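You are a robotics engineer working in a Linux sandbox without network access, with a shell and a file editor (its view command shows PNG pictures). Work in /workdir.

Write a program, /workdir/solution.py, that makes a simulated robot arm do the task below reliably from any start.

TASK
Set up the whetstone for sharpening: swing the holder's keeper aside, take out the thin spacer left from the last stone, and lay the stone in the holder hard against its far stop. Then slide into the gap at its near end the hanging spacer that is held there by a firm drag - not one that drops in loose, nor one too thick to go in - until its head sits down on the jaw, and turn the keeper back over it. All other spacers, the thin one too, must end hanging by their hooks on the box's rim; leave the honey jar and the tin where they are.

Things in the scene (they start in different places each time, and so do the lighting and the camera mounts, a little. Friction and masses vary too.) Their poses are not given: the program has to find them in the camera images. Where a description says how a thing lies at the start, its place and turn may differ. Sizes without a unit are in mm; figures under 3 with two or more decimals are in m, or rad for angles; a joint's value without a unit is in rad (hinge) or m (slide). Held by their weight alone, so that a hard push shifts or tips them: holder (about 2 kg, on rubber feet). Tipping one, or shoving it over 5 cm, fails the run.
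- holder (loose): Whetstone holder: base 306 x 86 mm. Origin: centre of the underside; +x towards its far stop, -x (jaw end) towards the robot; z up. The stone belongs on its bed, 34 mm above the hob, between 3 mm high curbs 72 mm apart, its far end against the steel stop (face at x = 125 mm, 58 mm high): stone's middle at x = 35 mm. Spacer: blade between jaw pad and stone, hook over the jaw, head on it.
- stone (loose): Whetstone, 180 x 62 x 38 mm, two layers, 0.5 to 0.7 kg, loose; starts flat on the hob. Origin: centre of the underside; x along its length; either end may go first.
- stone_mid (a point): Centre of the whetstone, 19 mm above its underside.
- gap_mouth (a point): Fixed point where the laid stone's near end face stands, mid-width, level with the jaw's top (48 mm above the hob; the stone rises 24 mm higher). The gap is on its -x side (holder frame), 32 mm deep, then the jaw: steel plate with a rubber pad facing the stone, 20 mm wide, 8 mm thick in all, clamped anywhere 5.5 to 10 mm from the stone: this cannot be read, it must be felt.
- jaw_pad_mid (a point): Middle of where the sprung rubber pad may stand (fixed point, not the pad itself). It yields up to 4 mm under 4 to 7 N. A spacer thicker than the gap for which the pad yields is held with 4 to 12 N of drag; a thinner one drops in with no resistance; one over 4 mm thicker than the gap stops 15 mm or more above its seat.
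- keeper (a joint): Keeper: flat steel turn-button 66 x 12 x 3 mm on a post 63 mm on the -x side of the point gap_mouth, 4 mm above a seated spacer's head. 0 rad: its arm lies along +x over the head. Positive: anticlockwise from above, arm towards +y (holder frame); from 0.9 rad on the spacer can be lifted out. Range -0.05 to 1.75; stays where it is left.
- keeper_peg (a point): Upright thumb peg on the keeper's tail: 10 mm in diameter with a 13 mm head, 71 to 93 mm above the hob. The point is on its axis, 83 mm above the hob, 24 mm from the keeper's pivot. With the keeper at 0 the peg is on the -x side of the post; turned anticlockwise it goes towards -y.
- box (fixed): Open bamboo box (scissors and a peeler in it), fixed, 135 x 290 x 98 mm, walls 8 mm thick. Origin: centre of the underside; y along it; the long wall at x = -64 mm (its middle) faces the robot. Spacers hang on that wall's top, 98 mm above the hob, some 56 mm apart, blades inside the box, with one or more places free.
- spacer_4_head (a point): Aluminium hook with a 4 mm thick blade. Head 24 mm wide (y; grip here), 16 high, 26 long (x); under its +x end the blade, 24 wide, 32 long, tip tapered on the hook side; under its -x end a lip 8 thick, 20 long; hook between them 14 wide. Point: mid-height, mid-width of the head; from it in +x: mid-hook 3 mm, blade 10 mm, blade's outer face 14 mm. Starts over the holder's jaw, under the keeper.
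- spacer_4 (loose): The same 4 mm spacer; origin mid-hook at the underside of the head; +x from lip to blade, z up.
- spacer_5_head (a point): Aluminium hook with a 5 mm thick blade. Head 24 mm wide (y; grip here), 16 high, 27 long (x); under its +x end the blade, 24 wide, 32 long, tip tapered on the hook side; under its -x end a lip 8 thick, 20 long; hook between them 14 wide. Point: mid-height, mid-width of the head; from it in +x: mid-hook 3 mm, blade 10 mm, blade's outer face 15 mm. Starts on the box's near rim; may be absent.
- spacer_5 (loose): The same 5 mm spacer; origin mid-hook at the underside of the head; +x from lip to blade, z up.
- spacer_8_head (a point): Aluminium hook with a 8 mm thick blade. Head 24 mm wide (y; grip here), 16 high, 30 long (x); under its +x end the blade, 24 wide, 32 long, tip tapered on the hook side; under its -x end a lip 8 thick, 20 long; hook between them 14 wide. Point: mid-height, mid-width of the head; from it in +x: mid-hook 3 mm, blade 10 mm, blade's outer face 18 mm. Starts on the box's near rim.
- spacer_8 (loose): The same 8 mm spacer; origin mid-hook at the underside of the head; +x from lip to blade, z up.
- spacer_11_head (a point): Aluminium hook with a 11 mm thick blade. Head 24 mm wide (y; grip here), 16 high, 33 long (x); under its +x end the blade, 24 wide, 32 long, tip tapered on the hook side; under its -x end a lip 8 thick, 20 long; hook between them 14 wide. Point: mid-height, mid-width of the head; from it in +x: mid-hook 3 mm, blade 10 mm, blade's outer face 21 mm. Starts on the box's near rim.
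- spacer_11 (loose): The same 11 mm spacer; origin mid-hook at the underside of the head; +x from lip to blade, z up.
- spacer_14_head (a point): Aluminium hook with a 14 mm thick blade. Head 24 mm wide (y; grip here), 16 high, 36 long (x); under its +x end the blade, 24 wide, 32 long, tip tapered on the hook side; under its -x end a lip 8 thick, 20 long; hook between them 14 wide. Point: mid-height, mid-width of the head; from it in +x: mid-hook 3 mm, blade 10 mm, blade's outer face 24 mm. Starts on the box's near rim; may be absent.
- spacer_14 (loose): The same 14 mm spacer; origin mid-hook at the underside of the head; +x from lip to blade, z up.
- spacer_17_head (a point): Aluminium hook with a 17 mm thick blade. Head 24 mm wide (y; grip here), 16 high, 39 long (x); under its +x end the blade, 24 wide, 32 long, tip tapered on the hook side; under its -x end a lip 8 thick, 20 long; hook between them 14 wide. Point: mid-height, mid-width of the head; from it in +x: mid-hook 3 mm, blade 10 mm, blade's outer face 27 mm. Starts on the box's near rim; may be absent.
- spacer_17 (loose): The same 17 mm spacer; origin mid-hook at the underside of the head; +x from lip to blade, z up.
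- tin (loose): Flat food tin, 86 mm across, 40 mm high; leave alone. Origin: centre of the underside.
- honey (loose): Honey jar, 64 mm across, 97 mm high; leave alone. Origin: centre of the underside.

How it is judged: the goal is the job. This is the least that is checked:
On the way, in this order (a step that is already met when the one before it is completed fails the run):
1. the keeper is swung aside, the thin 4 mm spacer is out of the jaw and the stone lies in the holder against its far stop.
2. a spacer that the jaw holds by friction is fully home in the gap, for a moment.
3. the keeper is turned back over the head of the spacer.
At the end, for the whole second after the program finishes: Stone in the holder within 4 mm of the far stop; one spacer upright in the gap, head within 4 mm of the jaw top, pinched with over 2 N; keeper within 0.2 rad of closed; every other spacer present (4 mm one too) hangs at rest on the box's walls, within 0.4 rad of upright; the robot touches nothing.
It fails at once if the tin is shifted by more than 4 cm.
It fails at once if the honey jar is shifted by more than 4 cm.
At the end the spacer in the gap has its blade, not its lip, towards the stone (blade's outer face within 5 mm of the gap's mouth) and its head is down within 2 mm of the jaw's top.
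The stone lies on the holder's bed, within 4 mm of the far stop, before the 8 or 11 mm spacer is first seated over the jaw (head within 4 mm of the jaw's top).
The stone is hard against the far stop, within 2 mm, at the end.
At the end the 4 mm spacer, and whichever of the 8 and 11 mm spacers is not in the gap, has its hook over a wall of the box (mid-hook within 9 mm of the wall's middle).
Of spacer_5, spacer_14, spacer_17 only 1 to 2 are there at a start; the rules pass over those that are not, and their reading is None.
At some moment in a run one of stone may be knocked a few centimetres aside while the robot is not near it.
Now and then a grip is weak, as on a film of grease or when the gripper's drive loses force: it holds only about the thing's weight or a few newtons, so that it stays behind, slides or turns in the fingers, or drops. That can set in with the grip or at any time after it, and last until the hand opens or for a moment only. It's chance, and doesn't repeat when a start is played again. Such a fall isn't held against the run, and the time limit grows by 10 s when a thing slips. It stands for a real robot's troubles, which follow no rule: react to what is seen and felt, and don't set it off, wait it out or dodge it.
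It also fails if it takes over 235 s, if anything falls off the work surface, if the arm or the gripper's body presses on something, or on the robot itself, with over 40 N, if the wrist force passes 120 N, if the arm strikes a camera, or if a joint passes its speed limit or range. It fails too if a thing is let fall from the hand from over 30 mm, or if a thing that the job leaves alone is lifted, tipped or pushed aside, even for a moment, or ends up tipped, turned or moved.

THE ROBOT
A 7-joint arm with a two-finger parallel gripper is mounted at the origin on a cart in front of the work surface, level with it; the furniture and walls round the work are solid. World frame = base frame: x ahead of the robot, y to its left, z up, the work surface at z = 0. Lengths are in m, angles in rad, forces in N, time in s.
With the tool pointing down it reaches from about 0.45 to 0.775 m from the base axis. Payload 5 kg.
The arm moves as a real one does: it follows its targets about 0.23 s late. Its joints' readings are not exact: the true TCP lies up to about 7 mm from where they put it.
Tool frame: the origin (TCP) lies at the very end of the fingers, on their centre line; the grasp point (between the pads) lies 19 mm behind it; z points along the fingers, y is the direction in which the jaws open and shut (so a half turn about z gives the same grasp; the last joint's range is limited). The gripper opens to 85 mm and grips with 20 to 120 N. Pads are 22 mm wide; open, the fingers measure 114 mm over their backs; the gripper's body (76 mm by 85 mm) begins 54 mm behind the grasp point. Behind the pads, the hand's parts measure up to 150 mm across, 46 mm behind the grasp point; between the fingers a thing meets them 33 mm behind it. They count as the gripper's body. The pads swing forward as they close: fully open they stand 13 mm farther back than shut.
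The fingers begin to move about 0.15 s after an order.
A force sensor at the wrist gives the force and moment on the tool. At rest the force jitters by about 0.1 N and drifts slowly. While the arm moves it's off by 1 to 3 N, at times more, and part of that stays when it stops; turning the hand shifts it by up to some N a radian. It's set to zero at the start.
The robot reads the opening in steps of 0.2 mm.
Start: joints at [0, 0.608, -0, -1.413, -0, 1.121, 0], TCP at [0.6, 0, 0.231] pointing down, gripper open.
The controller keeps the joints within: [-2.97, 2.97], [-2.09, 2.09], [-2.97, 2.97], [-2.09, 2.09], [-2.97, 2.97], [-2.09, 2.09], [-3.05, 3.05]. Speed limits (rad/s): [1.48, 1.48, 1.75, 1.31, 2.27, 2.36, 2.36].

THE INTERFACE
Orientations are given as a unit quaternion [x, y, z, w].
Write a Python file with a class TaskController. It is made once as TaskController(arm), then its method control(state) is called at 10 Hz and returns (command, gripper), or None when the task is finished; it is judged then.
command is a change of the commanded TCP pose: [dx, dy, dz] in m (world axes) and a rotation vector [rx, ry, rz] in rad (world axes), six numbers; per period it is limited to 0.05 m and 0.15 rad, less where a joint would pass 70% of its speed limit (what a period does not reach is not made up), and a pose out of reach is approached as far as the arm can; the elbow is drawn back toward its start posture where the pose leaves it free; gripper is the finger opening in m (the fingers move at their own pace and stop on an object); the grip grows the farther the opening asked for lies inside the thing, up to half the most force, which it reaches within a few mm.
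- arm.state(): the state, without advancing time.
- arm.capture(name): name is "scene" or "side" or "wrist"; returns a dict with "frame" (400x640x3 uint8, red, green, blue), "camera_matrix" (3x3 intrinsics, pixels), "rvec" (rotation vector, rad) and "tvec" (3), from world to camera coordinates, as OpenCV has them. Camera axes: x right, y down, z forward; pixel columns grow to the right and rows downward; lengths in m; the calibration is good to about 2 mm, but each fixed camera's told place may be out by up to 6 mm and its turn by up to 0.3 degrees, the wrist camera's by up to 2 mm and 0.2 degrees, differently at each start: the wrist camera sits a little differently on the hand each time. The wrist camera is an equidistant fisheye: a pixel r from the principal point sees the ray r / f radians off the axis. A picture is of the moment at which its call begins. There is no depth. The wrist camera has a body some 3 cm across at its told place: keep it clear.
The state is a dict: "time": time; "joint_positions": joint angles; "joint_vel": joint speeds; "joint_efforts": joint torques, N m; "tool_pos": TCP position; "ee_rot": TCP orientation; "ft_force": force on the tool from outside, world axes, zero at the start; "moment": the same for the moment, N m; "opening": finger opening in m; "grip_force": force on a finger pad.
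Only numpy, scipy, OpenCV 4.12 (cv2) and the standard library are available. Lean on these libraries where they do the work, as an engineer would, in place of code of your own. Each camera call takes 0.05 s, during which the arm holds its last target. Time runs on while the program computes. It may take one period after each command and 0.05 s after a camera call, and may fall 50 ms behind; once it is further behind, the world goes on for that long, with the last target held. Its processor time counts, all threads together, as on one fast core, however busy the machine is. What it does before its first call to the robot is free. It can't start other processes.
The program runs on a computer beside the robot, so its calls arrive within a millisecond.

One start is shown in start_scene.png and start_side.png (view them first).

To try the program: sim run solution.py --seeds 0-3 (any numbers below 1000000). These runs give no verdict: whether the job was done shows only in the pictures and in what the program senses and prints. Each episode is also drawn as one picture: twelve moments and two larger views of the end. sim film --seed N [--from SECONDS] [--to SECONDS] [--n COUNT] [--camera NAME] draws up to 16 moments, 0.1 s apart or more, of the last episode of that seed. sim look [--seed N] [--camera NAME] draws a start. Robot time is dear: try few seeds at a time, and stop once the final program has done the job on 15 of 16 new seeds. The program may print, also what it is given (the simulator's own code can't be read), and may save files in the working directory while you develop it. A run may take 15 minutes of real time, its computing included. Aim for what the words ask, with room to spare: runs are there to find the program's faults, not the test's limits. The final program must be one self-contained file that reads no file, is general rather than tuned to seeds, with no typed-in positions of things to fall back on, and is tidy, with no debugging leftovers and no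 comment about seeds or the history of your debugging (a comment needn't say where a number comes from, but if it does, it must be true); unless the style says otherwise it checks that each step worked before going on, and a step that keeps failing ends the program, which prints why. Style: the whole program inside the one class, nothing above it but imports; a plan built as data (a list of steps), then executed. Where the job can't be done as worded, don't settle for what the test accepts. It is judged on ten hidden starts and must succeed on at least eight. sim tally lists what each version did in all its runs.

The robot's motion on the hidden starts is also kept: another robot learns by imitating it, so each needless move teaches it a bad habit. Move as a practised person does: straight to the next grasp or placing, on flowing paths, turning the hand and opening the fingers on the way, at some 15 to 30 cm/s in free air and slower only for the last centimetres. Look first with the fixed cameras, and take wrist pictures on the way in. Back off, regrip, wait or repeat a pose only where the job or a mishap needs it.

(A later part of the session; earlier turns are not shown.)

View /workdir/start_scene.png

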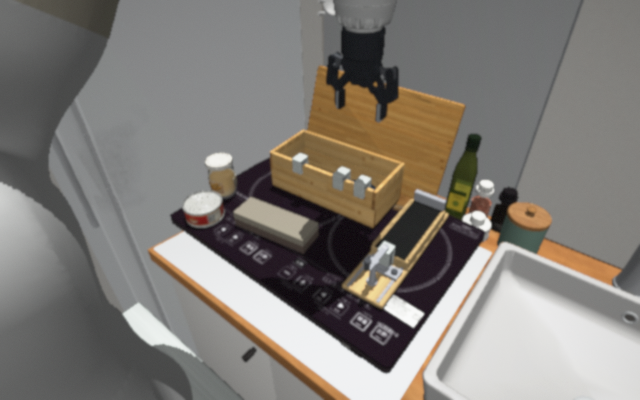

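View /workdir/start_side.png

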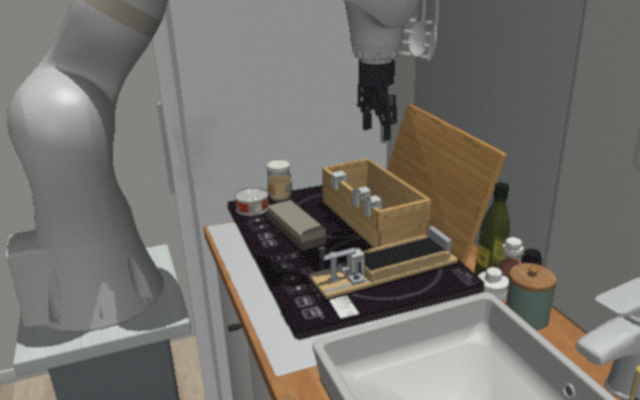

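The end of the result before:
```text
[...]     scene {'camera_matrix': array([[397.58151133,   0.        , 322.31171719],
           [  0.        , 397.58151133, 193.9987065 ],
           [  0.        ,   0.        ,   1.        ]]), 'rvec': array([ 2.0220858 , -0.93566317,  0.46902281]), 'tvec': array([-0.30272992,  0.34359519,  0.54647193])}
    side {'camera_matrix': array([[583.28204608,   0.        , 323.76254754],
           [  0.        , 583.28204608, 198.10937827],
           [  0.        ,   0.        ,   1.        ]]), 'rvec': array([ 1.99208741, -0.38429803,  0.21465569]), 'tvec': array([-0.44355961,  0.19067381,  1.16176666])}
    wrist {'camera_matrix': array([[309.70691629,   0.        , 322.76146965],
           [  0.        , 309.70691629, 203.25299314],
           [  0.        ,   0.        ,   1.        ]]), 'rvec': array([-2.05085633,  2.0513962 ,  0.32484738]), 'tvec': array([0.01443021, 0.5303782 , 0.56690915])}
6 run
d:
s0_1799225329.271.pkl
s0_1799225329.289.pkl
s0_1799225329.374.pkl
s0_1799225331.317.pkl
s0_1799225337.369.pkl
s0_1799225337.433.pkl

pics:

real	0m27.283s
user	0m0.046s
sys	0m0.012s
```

```bash
cd /workdir; cat > v0.py <<'E'
import pickle,glob,cv2,numpy as np
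fs=sorted(glob.glob('d/s0_*'))
D=[pickle.load(open(f,'rb')) for f in fs]
for c in ('scene','side','wrist'):
    ims=[d[c]['frame'][...,::-1] for d in D]
    cv2.imwrite(f'{c}.png',np.vstack([np.hstack(ims[:3]),np.hstack(ims[3:6])]))
    for d in D:
        R=cv2.Rodrigues(d[c]['rvec'])[0];print(c,-R.T@d[c]['tvec'],R[2], R[0])
E
python3 v0.py
```

View /workdir/scene.png

View /workdir/side.png

View /workdir/wrist.png

```text
scene [ 0.02371893 -0.4046135   0.59455748] [ 0.59419759  0.53714496 -0.59866896] [ 0.66874523 -0.74348419 -0.00332735]
scene [ 0.01243586 -0.41162218  0.60474451] [ 0.57931397  0.55156011 -0.60014729] [ 0.70133745 -0.71248398  0.02218929]
scene [ 0.00754783 -0.42299834  0.59188834] [ 0.5843182   0.54119915 -0.60471127] [ 0.66412225 -0.74713839 -0.02694169]
scene [ 0.00288287 -0.42329831  0.6004805 ] [ 0.58798385  0.53203048 -0.60927709] [ 0.67226655 -0.74030553  0.00232533]
scene [ 0.01445058 -0.39533856  0.59315532] [ 0.61432278  0.53616421 -0.57890886] [ 0.65158961 -0.75849137 -0.01103728]
scene [ 0.01892401 -0.40081253  0.61621242] [ 0.58241494  0.5149957  -0.62894536] [ 0.66445651 -0.74731931  0.00337575]
side [ 0.06713731 -1.05179199  0.68411279] [ 0.33346219  0.81973476 -0.46565855] [ 0.92433776 -0.38145506 -0.00957842]
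side [ 0.04916899 -1.05930137  0.67589637] [ 0.3472345   0.82461192 -0.44659085] [ 0.92650656 -0.37527619  0.02744753]
side [ 0.049555   -1.05678359  0.66091022] [ 0.3463172   0.83105476 -0.43521533] [ 0.91882966 -0.39407634 -0.02135151]
side [ 0.07221638 -1.05684464  0.67919986] [ 0.33679678  0.83724974 -0.43079091] [ 0.92466605 -0.38042372 -0.01644676]
side [ 0.07809314 -1.06198598  0.66999301] [ 0.31720554  0.84207433 -0.43622409] [ 0.93239088 -0.3609627  -0.0187928 ]
side [ 0.05615443 -1.05052159  0.68467488] [ 0.35274359  0.82309712 -0.44506528] [ 0.92271457 -0.38500054  0.01929788]
wrist [0.67987868 0.01462914 0.37476273] [-3.09705806e-01 -7.01663530e-04 -9.50832173e-01] [-1.38871223e-04 -9.99999684e-01  7.83179780e-04]
wrist [0.67987801 0.01463017 0.37476228] [-3.09705806e-01 -7.01663530e-04 -9.50832173e-01] [-1.38871223e-04 -9.99999684e-01  7.83179780e-04]
wrist [0.67987877 0.01463089 0.3747613 ] [-3.09705806e-01 -7.01663530e-04 -9.50832173e-01] [-1.38871223e-04 -9.99999684e-01  7.83179780e-04]
wrist [0.67987794 0.01462814 0.37476393] [-3.09705806e-01 -7.01663530e-04 -9.50832173e-01] [-1.38871223e-04 -9.99999684e-01  7.83179780e-04]
wrist [0.67987785 0.01462931 0.37476306] [-3.09705806e-01 -7.01663530e-04 -9.50832173e-01] [-1.38871223e-04 -9.99999684e-01  7.83179780e-04]
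wrist [0.67987916 0.01462869 0.37476283] [-3.09705806e-01 -7.01663530e-04 -9.50832173e-01] [-1.38871223e-04 -9.99999684e-01  7.83179780e-04]
```

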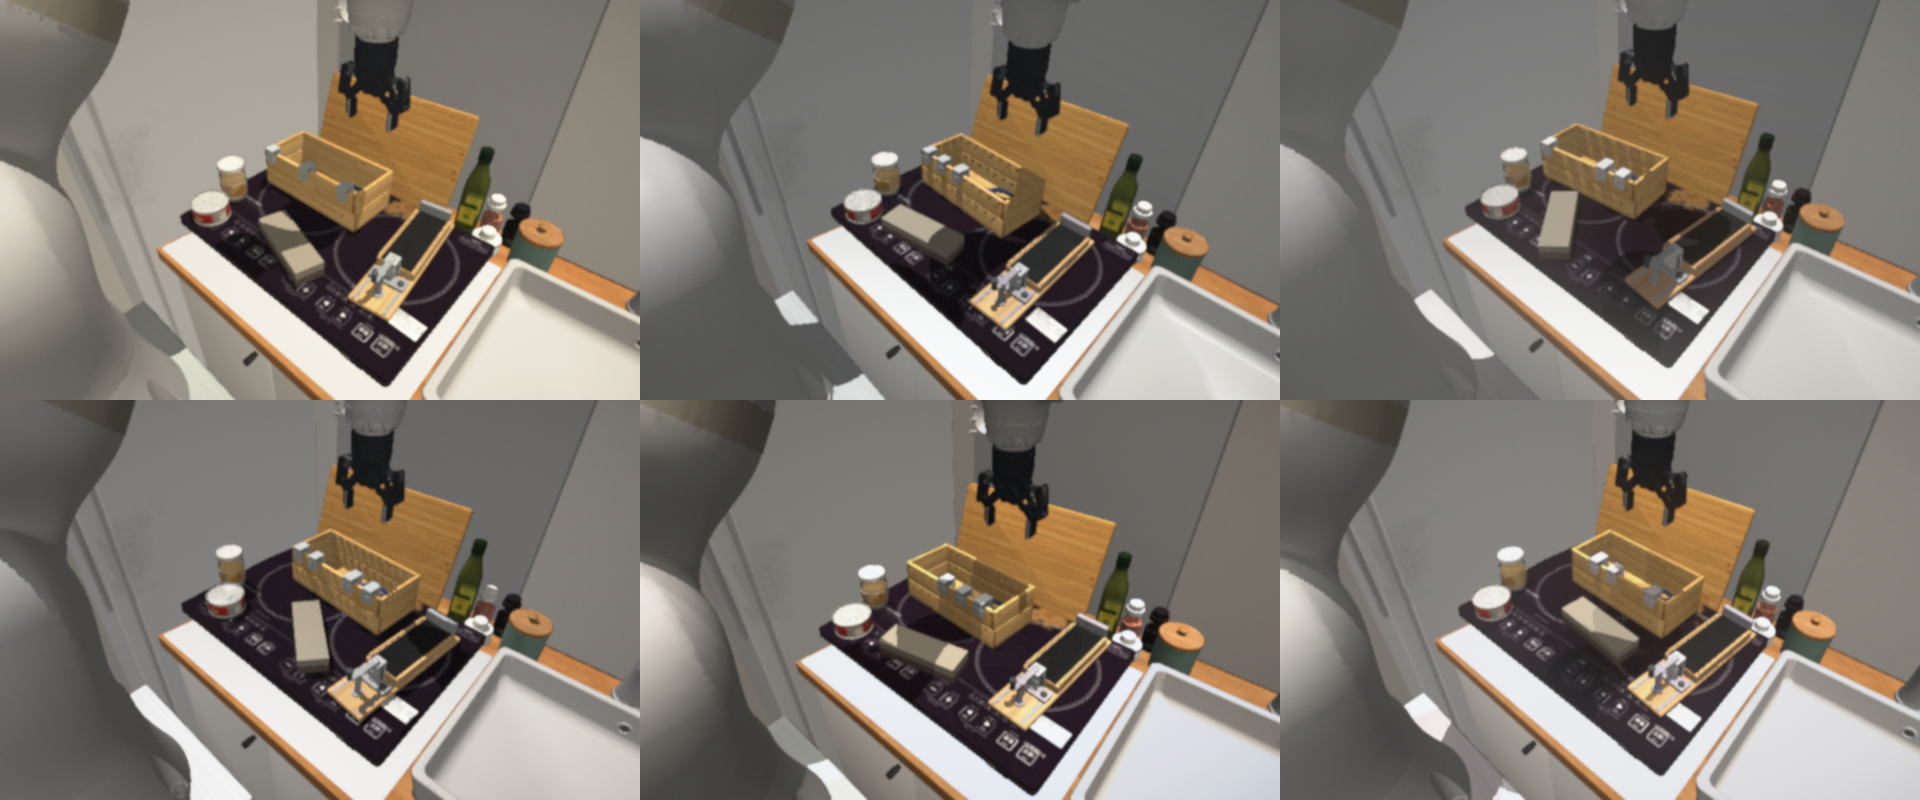

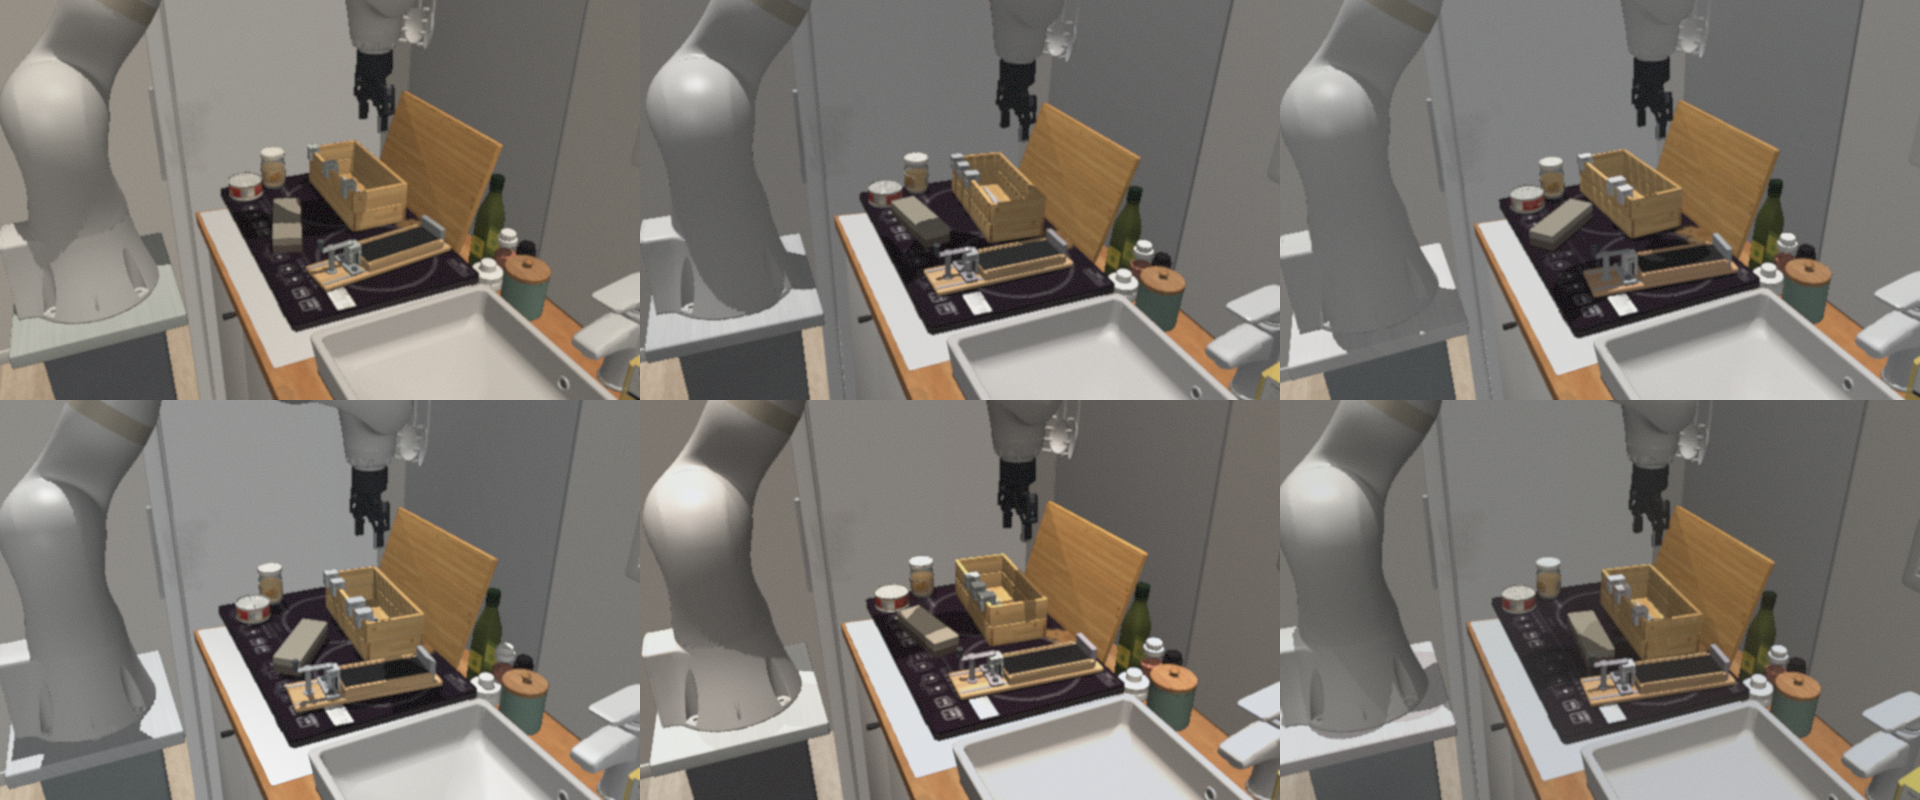

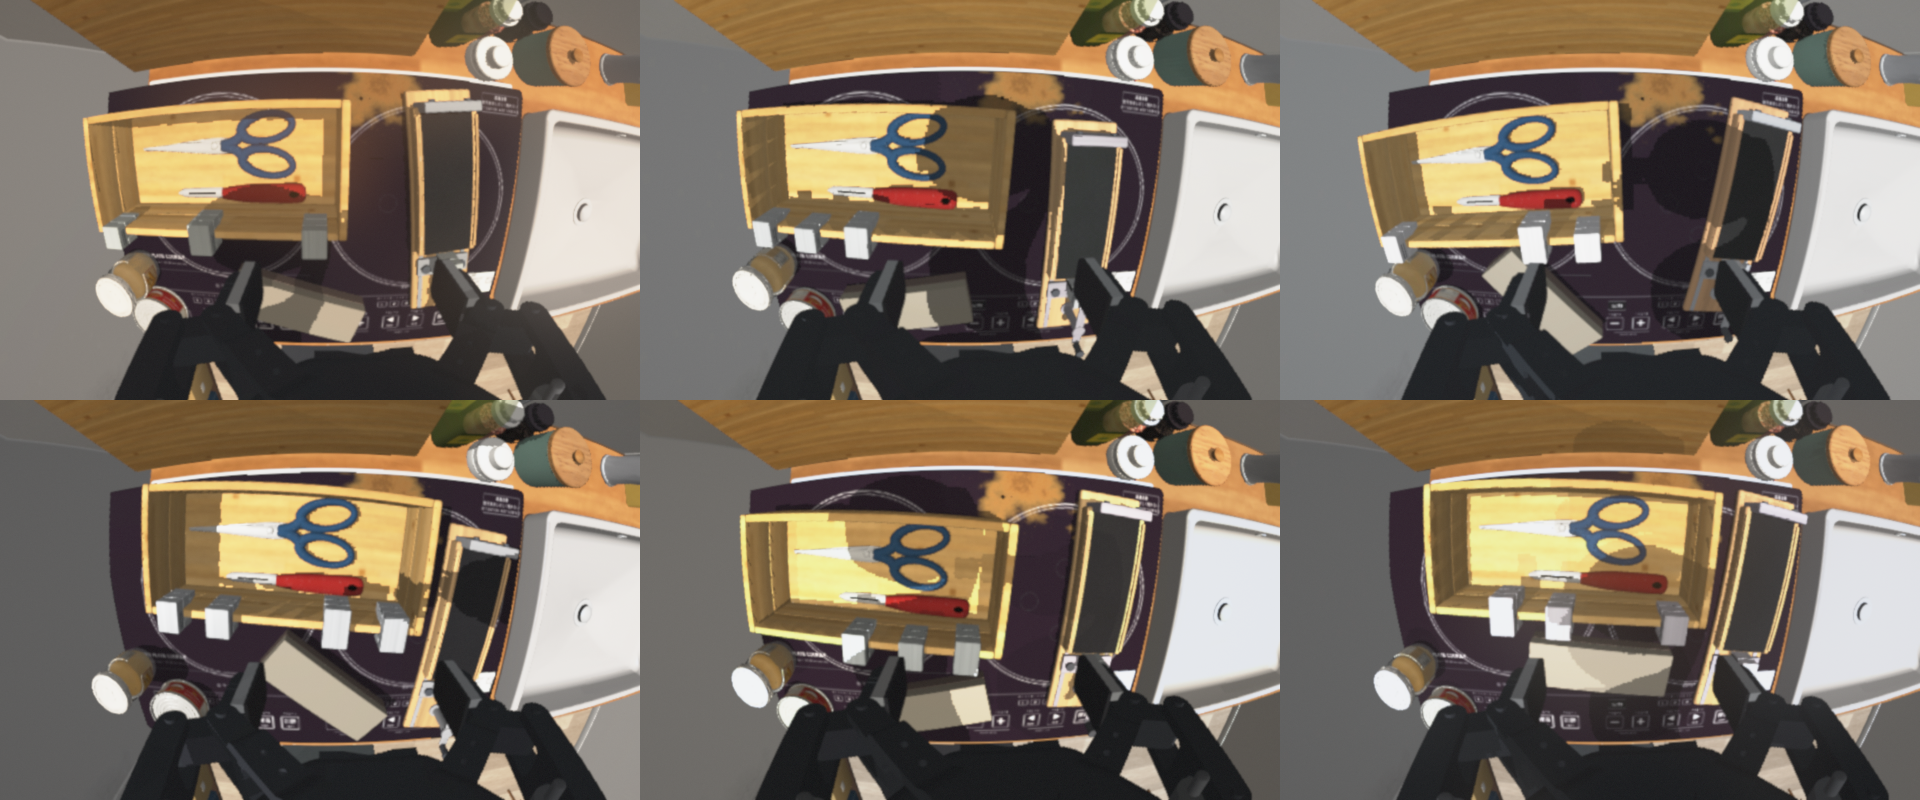

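```bash
cd /workdir; cat > probe1.py <<'E'
import numpy as np, pickle, os, time
class TaskController:
    def __init__(s, arm):
        s.arm=arm; s.g=s.run(); s.log=[]; s.shots=[]
    def control(s, st):
        s.st=st; s.log.append(st)
        return next(s.g,None)
    def go(s,p,T,g=0.085):
        p0=s.p.copy(); n=int(T*10)
        for i in range(1,n+1):
            u=i/n; q=p0+(np.array(p)-p0)*(3*u*u-2*u**3)
            d=q-s.p; s.p=q
            s.log[-1]['cmd']=q
            yield np.r_[d,0,0,0],g
            if i==n//2: s.shot('wrist')
        for i in range(5): yield np.zeros(6),g
        s.shot('wrist')
    def shot(s,n):
        st=s.arm.state(); c=s.arm.capture(n); c['state']=st; c['name']=n; s.shots.append(c)
    def run(s):
        s.p=s.st['tool_pos'].copy()
        for n in ('scene','side','wrist'): s.shot(n)
        yield from s.go([.5,-.17,.17],1.5,.04)
        yield from s.go([.46,-.17,.125],1,.04)
        yield from s.go([.52,-.17,.125],1,.0)
        yield from s.go([.6,-.17,.15],1,.085)
        yield from s.go([.5,.08,.15],1.5,.085)
        yield from s.go([.58,.02,.16],1,.045)
        yield from s.go([.58,.14,.16],1,.045)
        pickle.dump((s.shots,s.log),open(f'd/p1_{time.time():.3f}.pkl','wb'))
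E
sim run probe1.py --seeds 0-2; ls d pics
cat > v1.py <<'E'
import pickle,glob,cv2,numpy as np
for k,f in enumerate(sorted(glob.glob('d/p1_*'))):
    S,L=pickle.load(open(f,'rb'))
    ims=[s['frame'][...,::-1] for s in S[3:]]
    ims=[ims[i] for i in (0,1,3,5,7,8,9,11,13)]
    cv2.imwrite(f'p1_{k}.png',np.vstack([np.hstack(ims[i:i+3]) for i in (0,3,6)]))
np.set_printoptions(precision=4,suppress=True,linewidth=200)
for l in L[:70]: print(round(l['time'],2),l.get('cmd'),l['tool_pos'],l['ft_force'].round(2),l['opening'])
E
python3 v1.py
```

```text
seed 0: ran (13.65 s)
  peaks (forces smoothed over 0.04 s; joint_speed as a share of its limit): {'wrist_N': 1.0, 'joint_speed': 0.31}
seed 1: ran (13.65 s)
  peaks (forces smoothed over 0.04 s; joint_speed as a share of its limit): {'wrist_N': 1.0, 'joint_speed': 0.31}
seed 2: ran (13.65 s)
  peaks (forces smoothed over 0.04 s; joint_speed as a share of its limit): {'wrist_N': 1.0, 'joint_speed': 0.31}
seed 0 drawn, picture: /workdir/pics/film_9_0.png
seed 1 drawn, picture: /workdir/pics/film_9_1.png
seed 2 drawn, picture: /workdir/pics/film_9_2.png
3 run
d:
p1_1799225419.362.pkl
p1_1799225421.229.pkl
p1_1799225424.498.pkl
s0_1799225329.271.pkl
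s0_1799225329.289.pkl
s0_1799225329.374.pkl
s0_1799225331.317.pkl
s0_1799225337.369.pkl
s0_1799225337.433.pkl

pics:
film_9_0.png
film_9_1.png
film_9_2.png
0.0 [ 0.5987 -0.0022  0.2305] [0.6    0.     0.2313] [0. 0. 0.] 0.08547
0.25 [ 0.5951 -0.0083  0.2283] [ 0.5999 -0.0002  0.2312] [0.16 0.03 0.15] 0.08547
0.35 [ 0.5896 -0.0177  0.2249] [ 0.5992 -0.0014  0.2308] [0.08 0.29 0.05] 0.079772
0.45 [ 0.5824 -0.0298  0.2206] [ 0.5972 -0.0048  0.2296] [ 0.57  0.43 -0.08] 0.06622
0.55 [ 0.5741 -0.0441  0.2154] [ 0.5937 -0.0109  0.2274] [0.57 0.84 0.48] 0.051590000000000004
0.65 [ 0.5648 -0.0598  0.2097] [ 0.5887 -0.0197  0.2242] [-0.07  1.07  0.28] 0.040194
0.75 [ 0.555  -0.0765  0.2037] [ 0.5822 -0.0311  0.2201] [ 0.51  0.16 -0.06] 0.04004
0.85 [ 0.545  -0.0935  0.1976] [ 0.5746 -0.0445  0.2153] [0.34 0.3  0.22] 0.04004
1.0 [ 0.5352 -0.1102  0.1916] [ 0.5629 -0.0644  0.2082] [0.26 0.63 0.65] 0.04004
1.1 [ 0.5259 -0.1259  0.1859] [ 0.5549 -0.0781  0.2032] [0.38 0.17 0.37] 0.04004
1.2 [ 0.5175 -0.1402  0.1808] [ 0.5463 -0.093   0.1979] [-0.45 -0.03 -0.01] 0.04004
1.3 [ 0.5104 -0.1523  0.1764] [ 0.5374 -0.1083  0.1924] [ 0.18 -0.91 -0.28] 0.04004
1.4 [ 0.5049 -0.1617  0.173 ] [ 0.5286 -0.123   0.1871] [ 0.46 -0.87 -0.88] 0.04004
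1.5 [ 0.5013 -0.1678  0.1708] [ 0.5206 -0.1366  0.1822] [ 0.23 -0.74 -0.59] 0.04004
1.6 [ 0.5  -0.17  0.17] [ 0.5136 -0.1481  0.178 ] [-0.1   0.02 -0.37] 0.04004
1.7 None [ 0.5081 -0.1571  0.1747] [-0.21 -0.8  -0.53] 0.04004
1.8 None [ 0.5045 -0.1631  0.1726] [-0.34 -0.53 -0.15] 0.04004
1.9 None [ 0.5023 -0.1664  0.1713] [-0.25 -0.35  0.26] 0.04004
2.0 None [ 0.5011 -0.1682  0.1707] [-0.24  0.06 -0.16] 0.04004
2.1 None [ 0.5006 -0.1691  0.1703] [ 0.09 -0.15 -0.11] 0.04004
2.2 [ 0.4989 -0.17    0.1687] [ 0.5003 -0.1696  0.1702] [-0.05 -0.02  0.01] 0.04004
2.35 [ 0.4958 -0.17    0.1653] [ 0.5    -0.1699  0.1699] [0.07 0.11 0.22] 0.04004
2.45 [ 0.4914 -0.17    0.1603] [ 0.4993 -0.1699  0.1692] [ 0.19 -0.06  0.19] 0.04004
2.55 [ 0.4859 -0.17    0.1542] [ 0.4976 -0.17    0.1673] [ 0.11 -0.1   0.45] 0.04004
2.65 [ 0.48   -0.17    0.1475] [ 0.4948 -0.17    0.164 ] [0.36 0.03 0.15] 0.04004
2.75 [ 0.4741 -0.17    0.1408] [ 0.4908 -0.1701  0.1595] [ 0.3   0.31 -0.12] 0.04004
2.9 [ 0.4686 -0.17    0.1347] [ 0.4843 -0.1701  0.1521] [-0.18  0.34 -0.03] 0.04004
3.0 [ 0.4642 -0.17    0.1297] [ 0.4797 -0.1701  0.1469] [ 0.3  -0.25  0.43] 0.04004
3.1 [ 0.4611 -0.17    0.1263] [ 0.4747 -0.1701  0.1413] [ 0.14  0.1  -0.11] 0.04004
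3.2 [ 0.46  -0.17   0.125] [ 0.47   -0.1701  0.1361] [-0.28 -0.28  0.12] 0.04004
3.3 None [ 0.4661 -0.1701  0.1317] [-0.01 -0.43 -0.06] 0.04004
3.4 None [ 0.4633 -0.17    0.1287] [-0.11 -0.09 -0.11] 0.04004
3.5 None [ 0.4618 -0.17    0.1269] [-0.14 -0.09  0.02] 0.04004
3.6 None [ 0.4609 -0.17    0.1259] [-0.02 -0.14  0.22] 0.04004
3.7 None [ 0.4604 -0.17    0.1255] [ 0.04 -0.21  0.16] 0.04004
3.8 [ 0.4617 -0.17    0.125 ] [ 0.4602 -0.17    0.1252] [ 0.11 -0.06  0.22] 0.04004
3.95 [ 0.4662 -0.17    0.125 ] [ 0.4602 -0.17    0.1251] [-0.01 -0.02  0.24] 0.04004
4.05 [ 0.473 -0.17   0.125] [ 0.4612 -0.17    0.125 ] [ 0.1  -0.35 -0.17] 0.034034
4.15 [ 0.4811 -0.17    0.125 ] [ 0.4636 -0.17    0.125 ] [-0.72 -0.04  0.07] 0.01925
4.25 [ 0.49  -0.17   0.125] [ 0.468 -0.17   0.125] [-0.29  0.04 -0.  ] 0.004158
4.35 [ 0.4989 -0.17    0.125 ] [ 0.474  -0.1701  0.125 ] [-0.57  0.   -0.19] 0.0
4.5 [ 0.507 -0.17   0.125] [ 0.4838 -0.1701  0.125 ] [-0.79  0.45  0.52] 0.0
4.6 [ 0.5138 -0.17    0.125 ] [ 0.4907 -0.1701  0.125 ] [-0.11 -0.1   0.26] 0.0
4.7 [ 0.5183 -0.17    0.125 ] [ 0.4981 -0.1701  0.125 ] [-0.06 -0.37  0.42] 0.0
4.8 [ 0.52  -0.17   0.125] [ 0.5051 -0.1701  0.125 ] [ 0.33  0.17 -0.17] 0.0
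4.9 None [ 0.511  -0.1701  0.125 ] [ 0.23 -0.2  -0.04] 0.0
5.0 None [ 0.5151 -0.17    0.125 ] [ 0.07 -0.12 -0.6 ] 0.0
5.1 None [ 0.5175 -0.17    0.125 ] [ 0.37 -0.27 -0.32] 0.0
5.2 None [ 0.5187 -0.17    0.125 ] [ 0.07 -0.02 -0.25] 0.0
5.3 None [ 0.5194 -0.17    0.125 ] [-0.1  -0.01 -0.14] 0.0
5.4 [ 0.5222 -0.17    0.1257] [ 0.5197 -0.17    0.125 ] [-0.21 -0.01  0.09] 0.0
5.55 [ 0.5283 -0.17    0.1276] [ 0.5201 -0.17    0.1251] [-0.42 -0.07 -0.02] 0.0
5.65 [ 0.5373 -0.17    0.1304] [ 0.5214 -0.17    0.1255] [-0.6   0.07 -0.27] 0.005852
5.75 [ 0.5482 -0.17    0.1338] [ 0.5248 -0.17    0.1265] [-0.42 -0.3  -0.06] 0.02079
5.85 [ 0.56   -0.17    0.1375] [ 0.5306 -0.1701  0.1283] [-0.79 -0.44 -0.  ] 0.035728
5.95 [ 0.5718 -0.17    0.1412] [ 0.5387 -0.1701  0.1308] [-0.7  -0.15 -0.4 ] 0.050666
6.1 [ 0.5827 -0.17    0.1446] [ 0.5518 -0.1701  0.1348] [-0.56  0.04 -0.3 ] 0.072226
6.2 [ 0.5917 -0.17    0.1474] [ 0.5611 -0.1702  0.1377] [ 0.01  0.21 -0.13] 0.084392
6.3 [ 0.5978 -0.17    0.1493] [ 0.571  -0.1702  0.1408] [ 0.46 -0.22 -0.14] 0.085008
6.4 [ 0.6  -0.17  0.15] [ 0.5803 -0.1702  0.1437] [-0.14 -0.31 -0.19] 0.085008
6.5 None [ 0.5881 -0.1701  0.1462] [ 0.42 -0.35  0.17] 0.085008
6.6 None [ 0.5935 -0.1701  0.1479] [ 0.19 -0.5  -0.01] 0.085008
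6.7 None [ 0.5967 -0.17    0.1489] [ 0.42  0.03 -0.2 ] 0.085008
6.8 None [ 0.5983 -0.17    0.1494] [ 0.47  0.03 -0.09] 0.085008
6.9 None [ 0.5992 -0.17    0.1497] [ 0.01 -0.08  0.12] 0.085008
7.0 [ 0.5987 -0.1668  0.15  ] [ 0.5996 -0.17    0.1499] [ 0.08 -0.02 -0.04] 0.085008
7.15 [ 0.5951 -0.1579  0.15  ] [ 0.5998 -0.1697  0.1499] [ 0.19 -0.28  0.15] 0.085008
7.25 [ 0.5896 -0.144   0.15  ] [ 0.5991 -0.1679  0.1499] [-0.04 -0.85  0.09] 0.085008
7.35 [ 0.5825 -0.1261  0.15  ] [ 0.5972 -0.1629  0.15  ] [-0.14 -0.77 -0.06] 0.085008
7.45 [ 0.5741 -0.1052  0.15  ] [ 0.5938 -0.154   0.15  ] [ 0.48 -1.33  0.09] 0.085008
```

View /workdir/p1_0.png

View /workdir/p1_1.png

View /workdir/p1_2.png

View /workdir/pics/film_9_0.png

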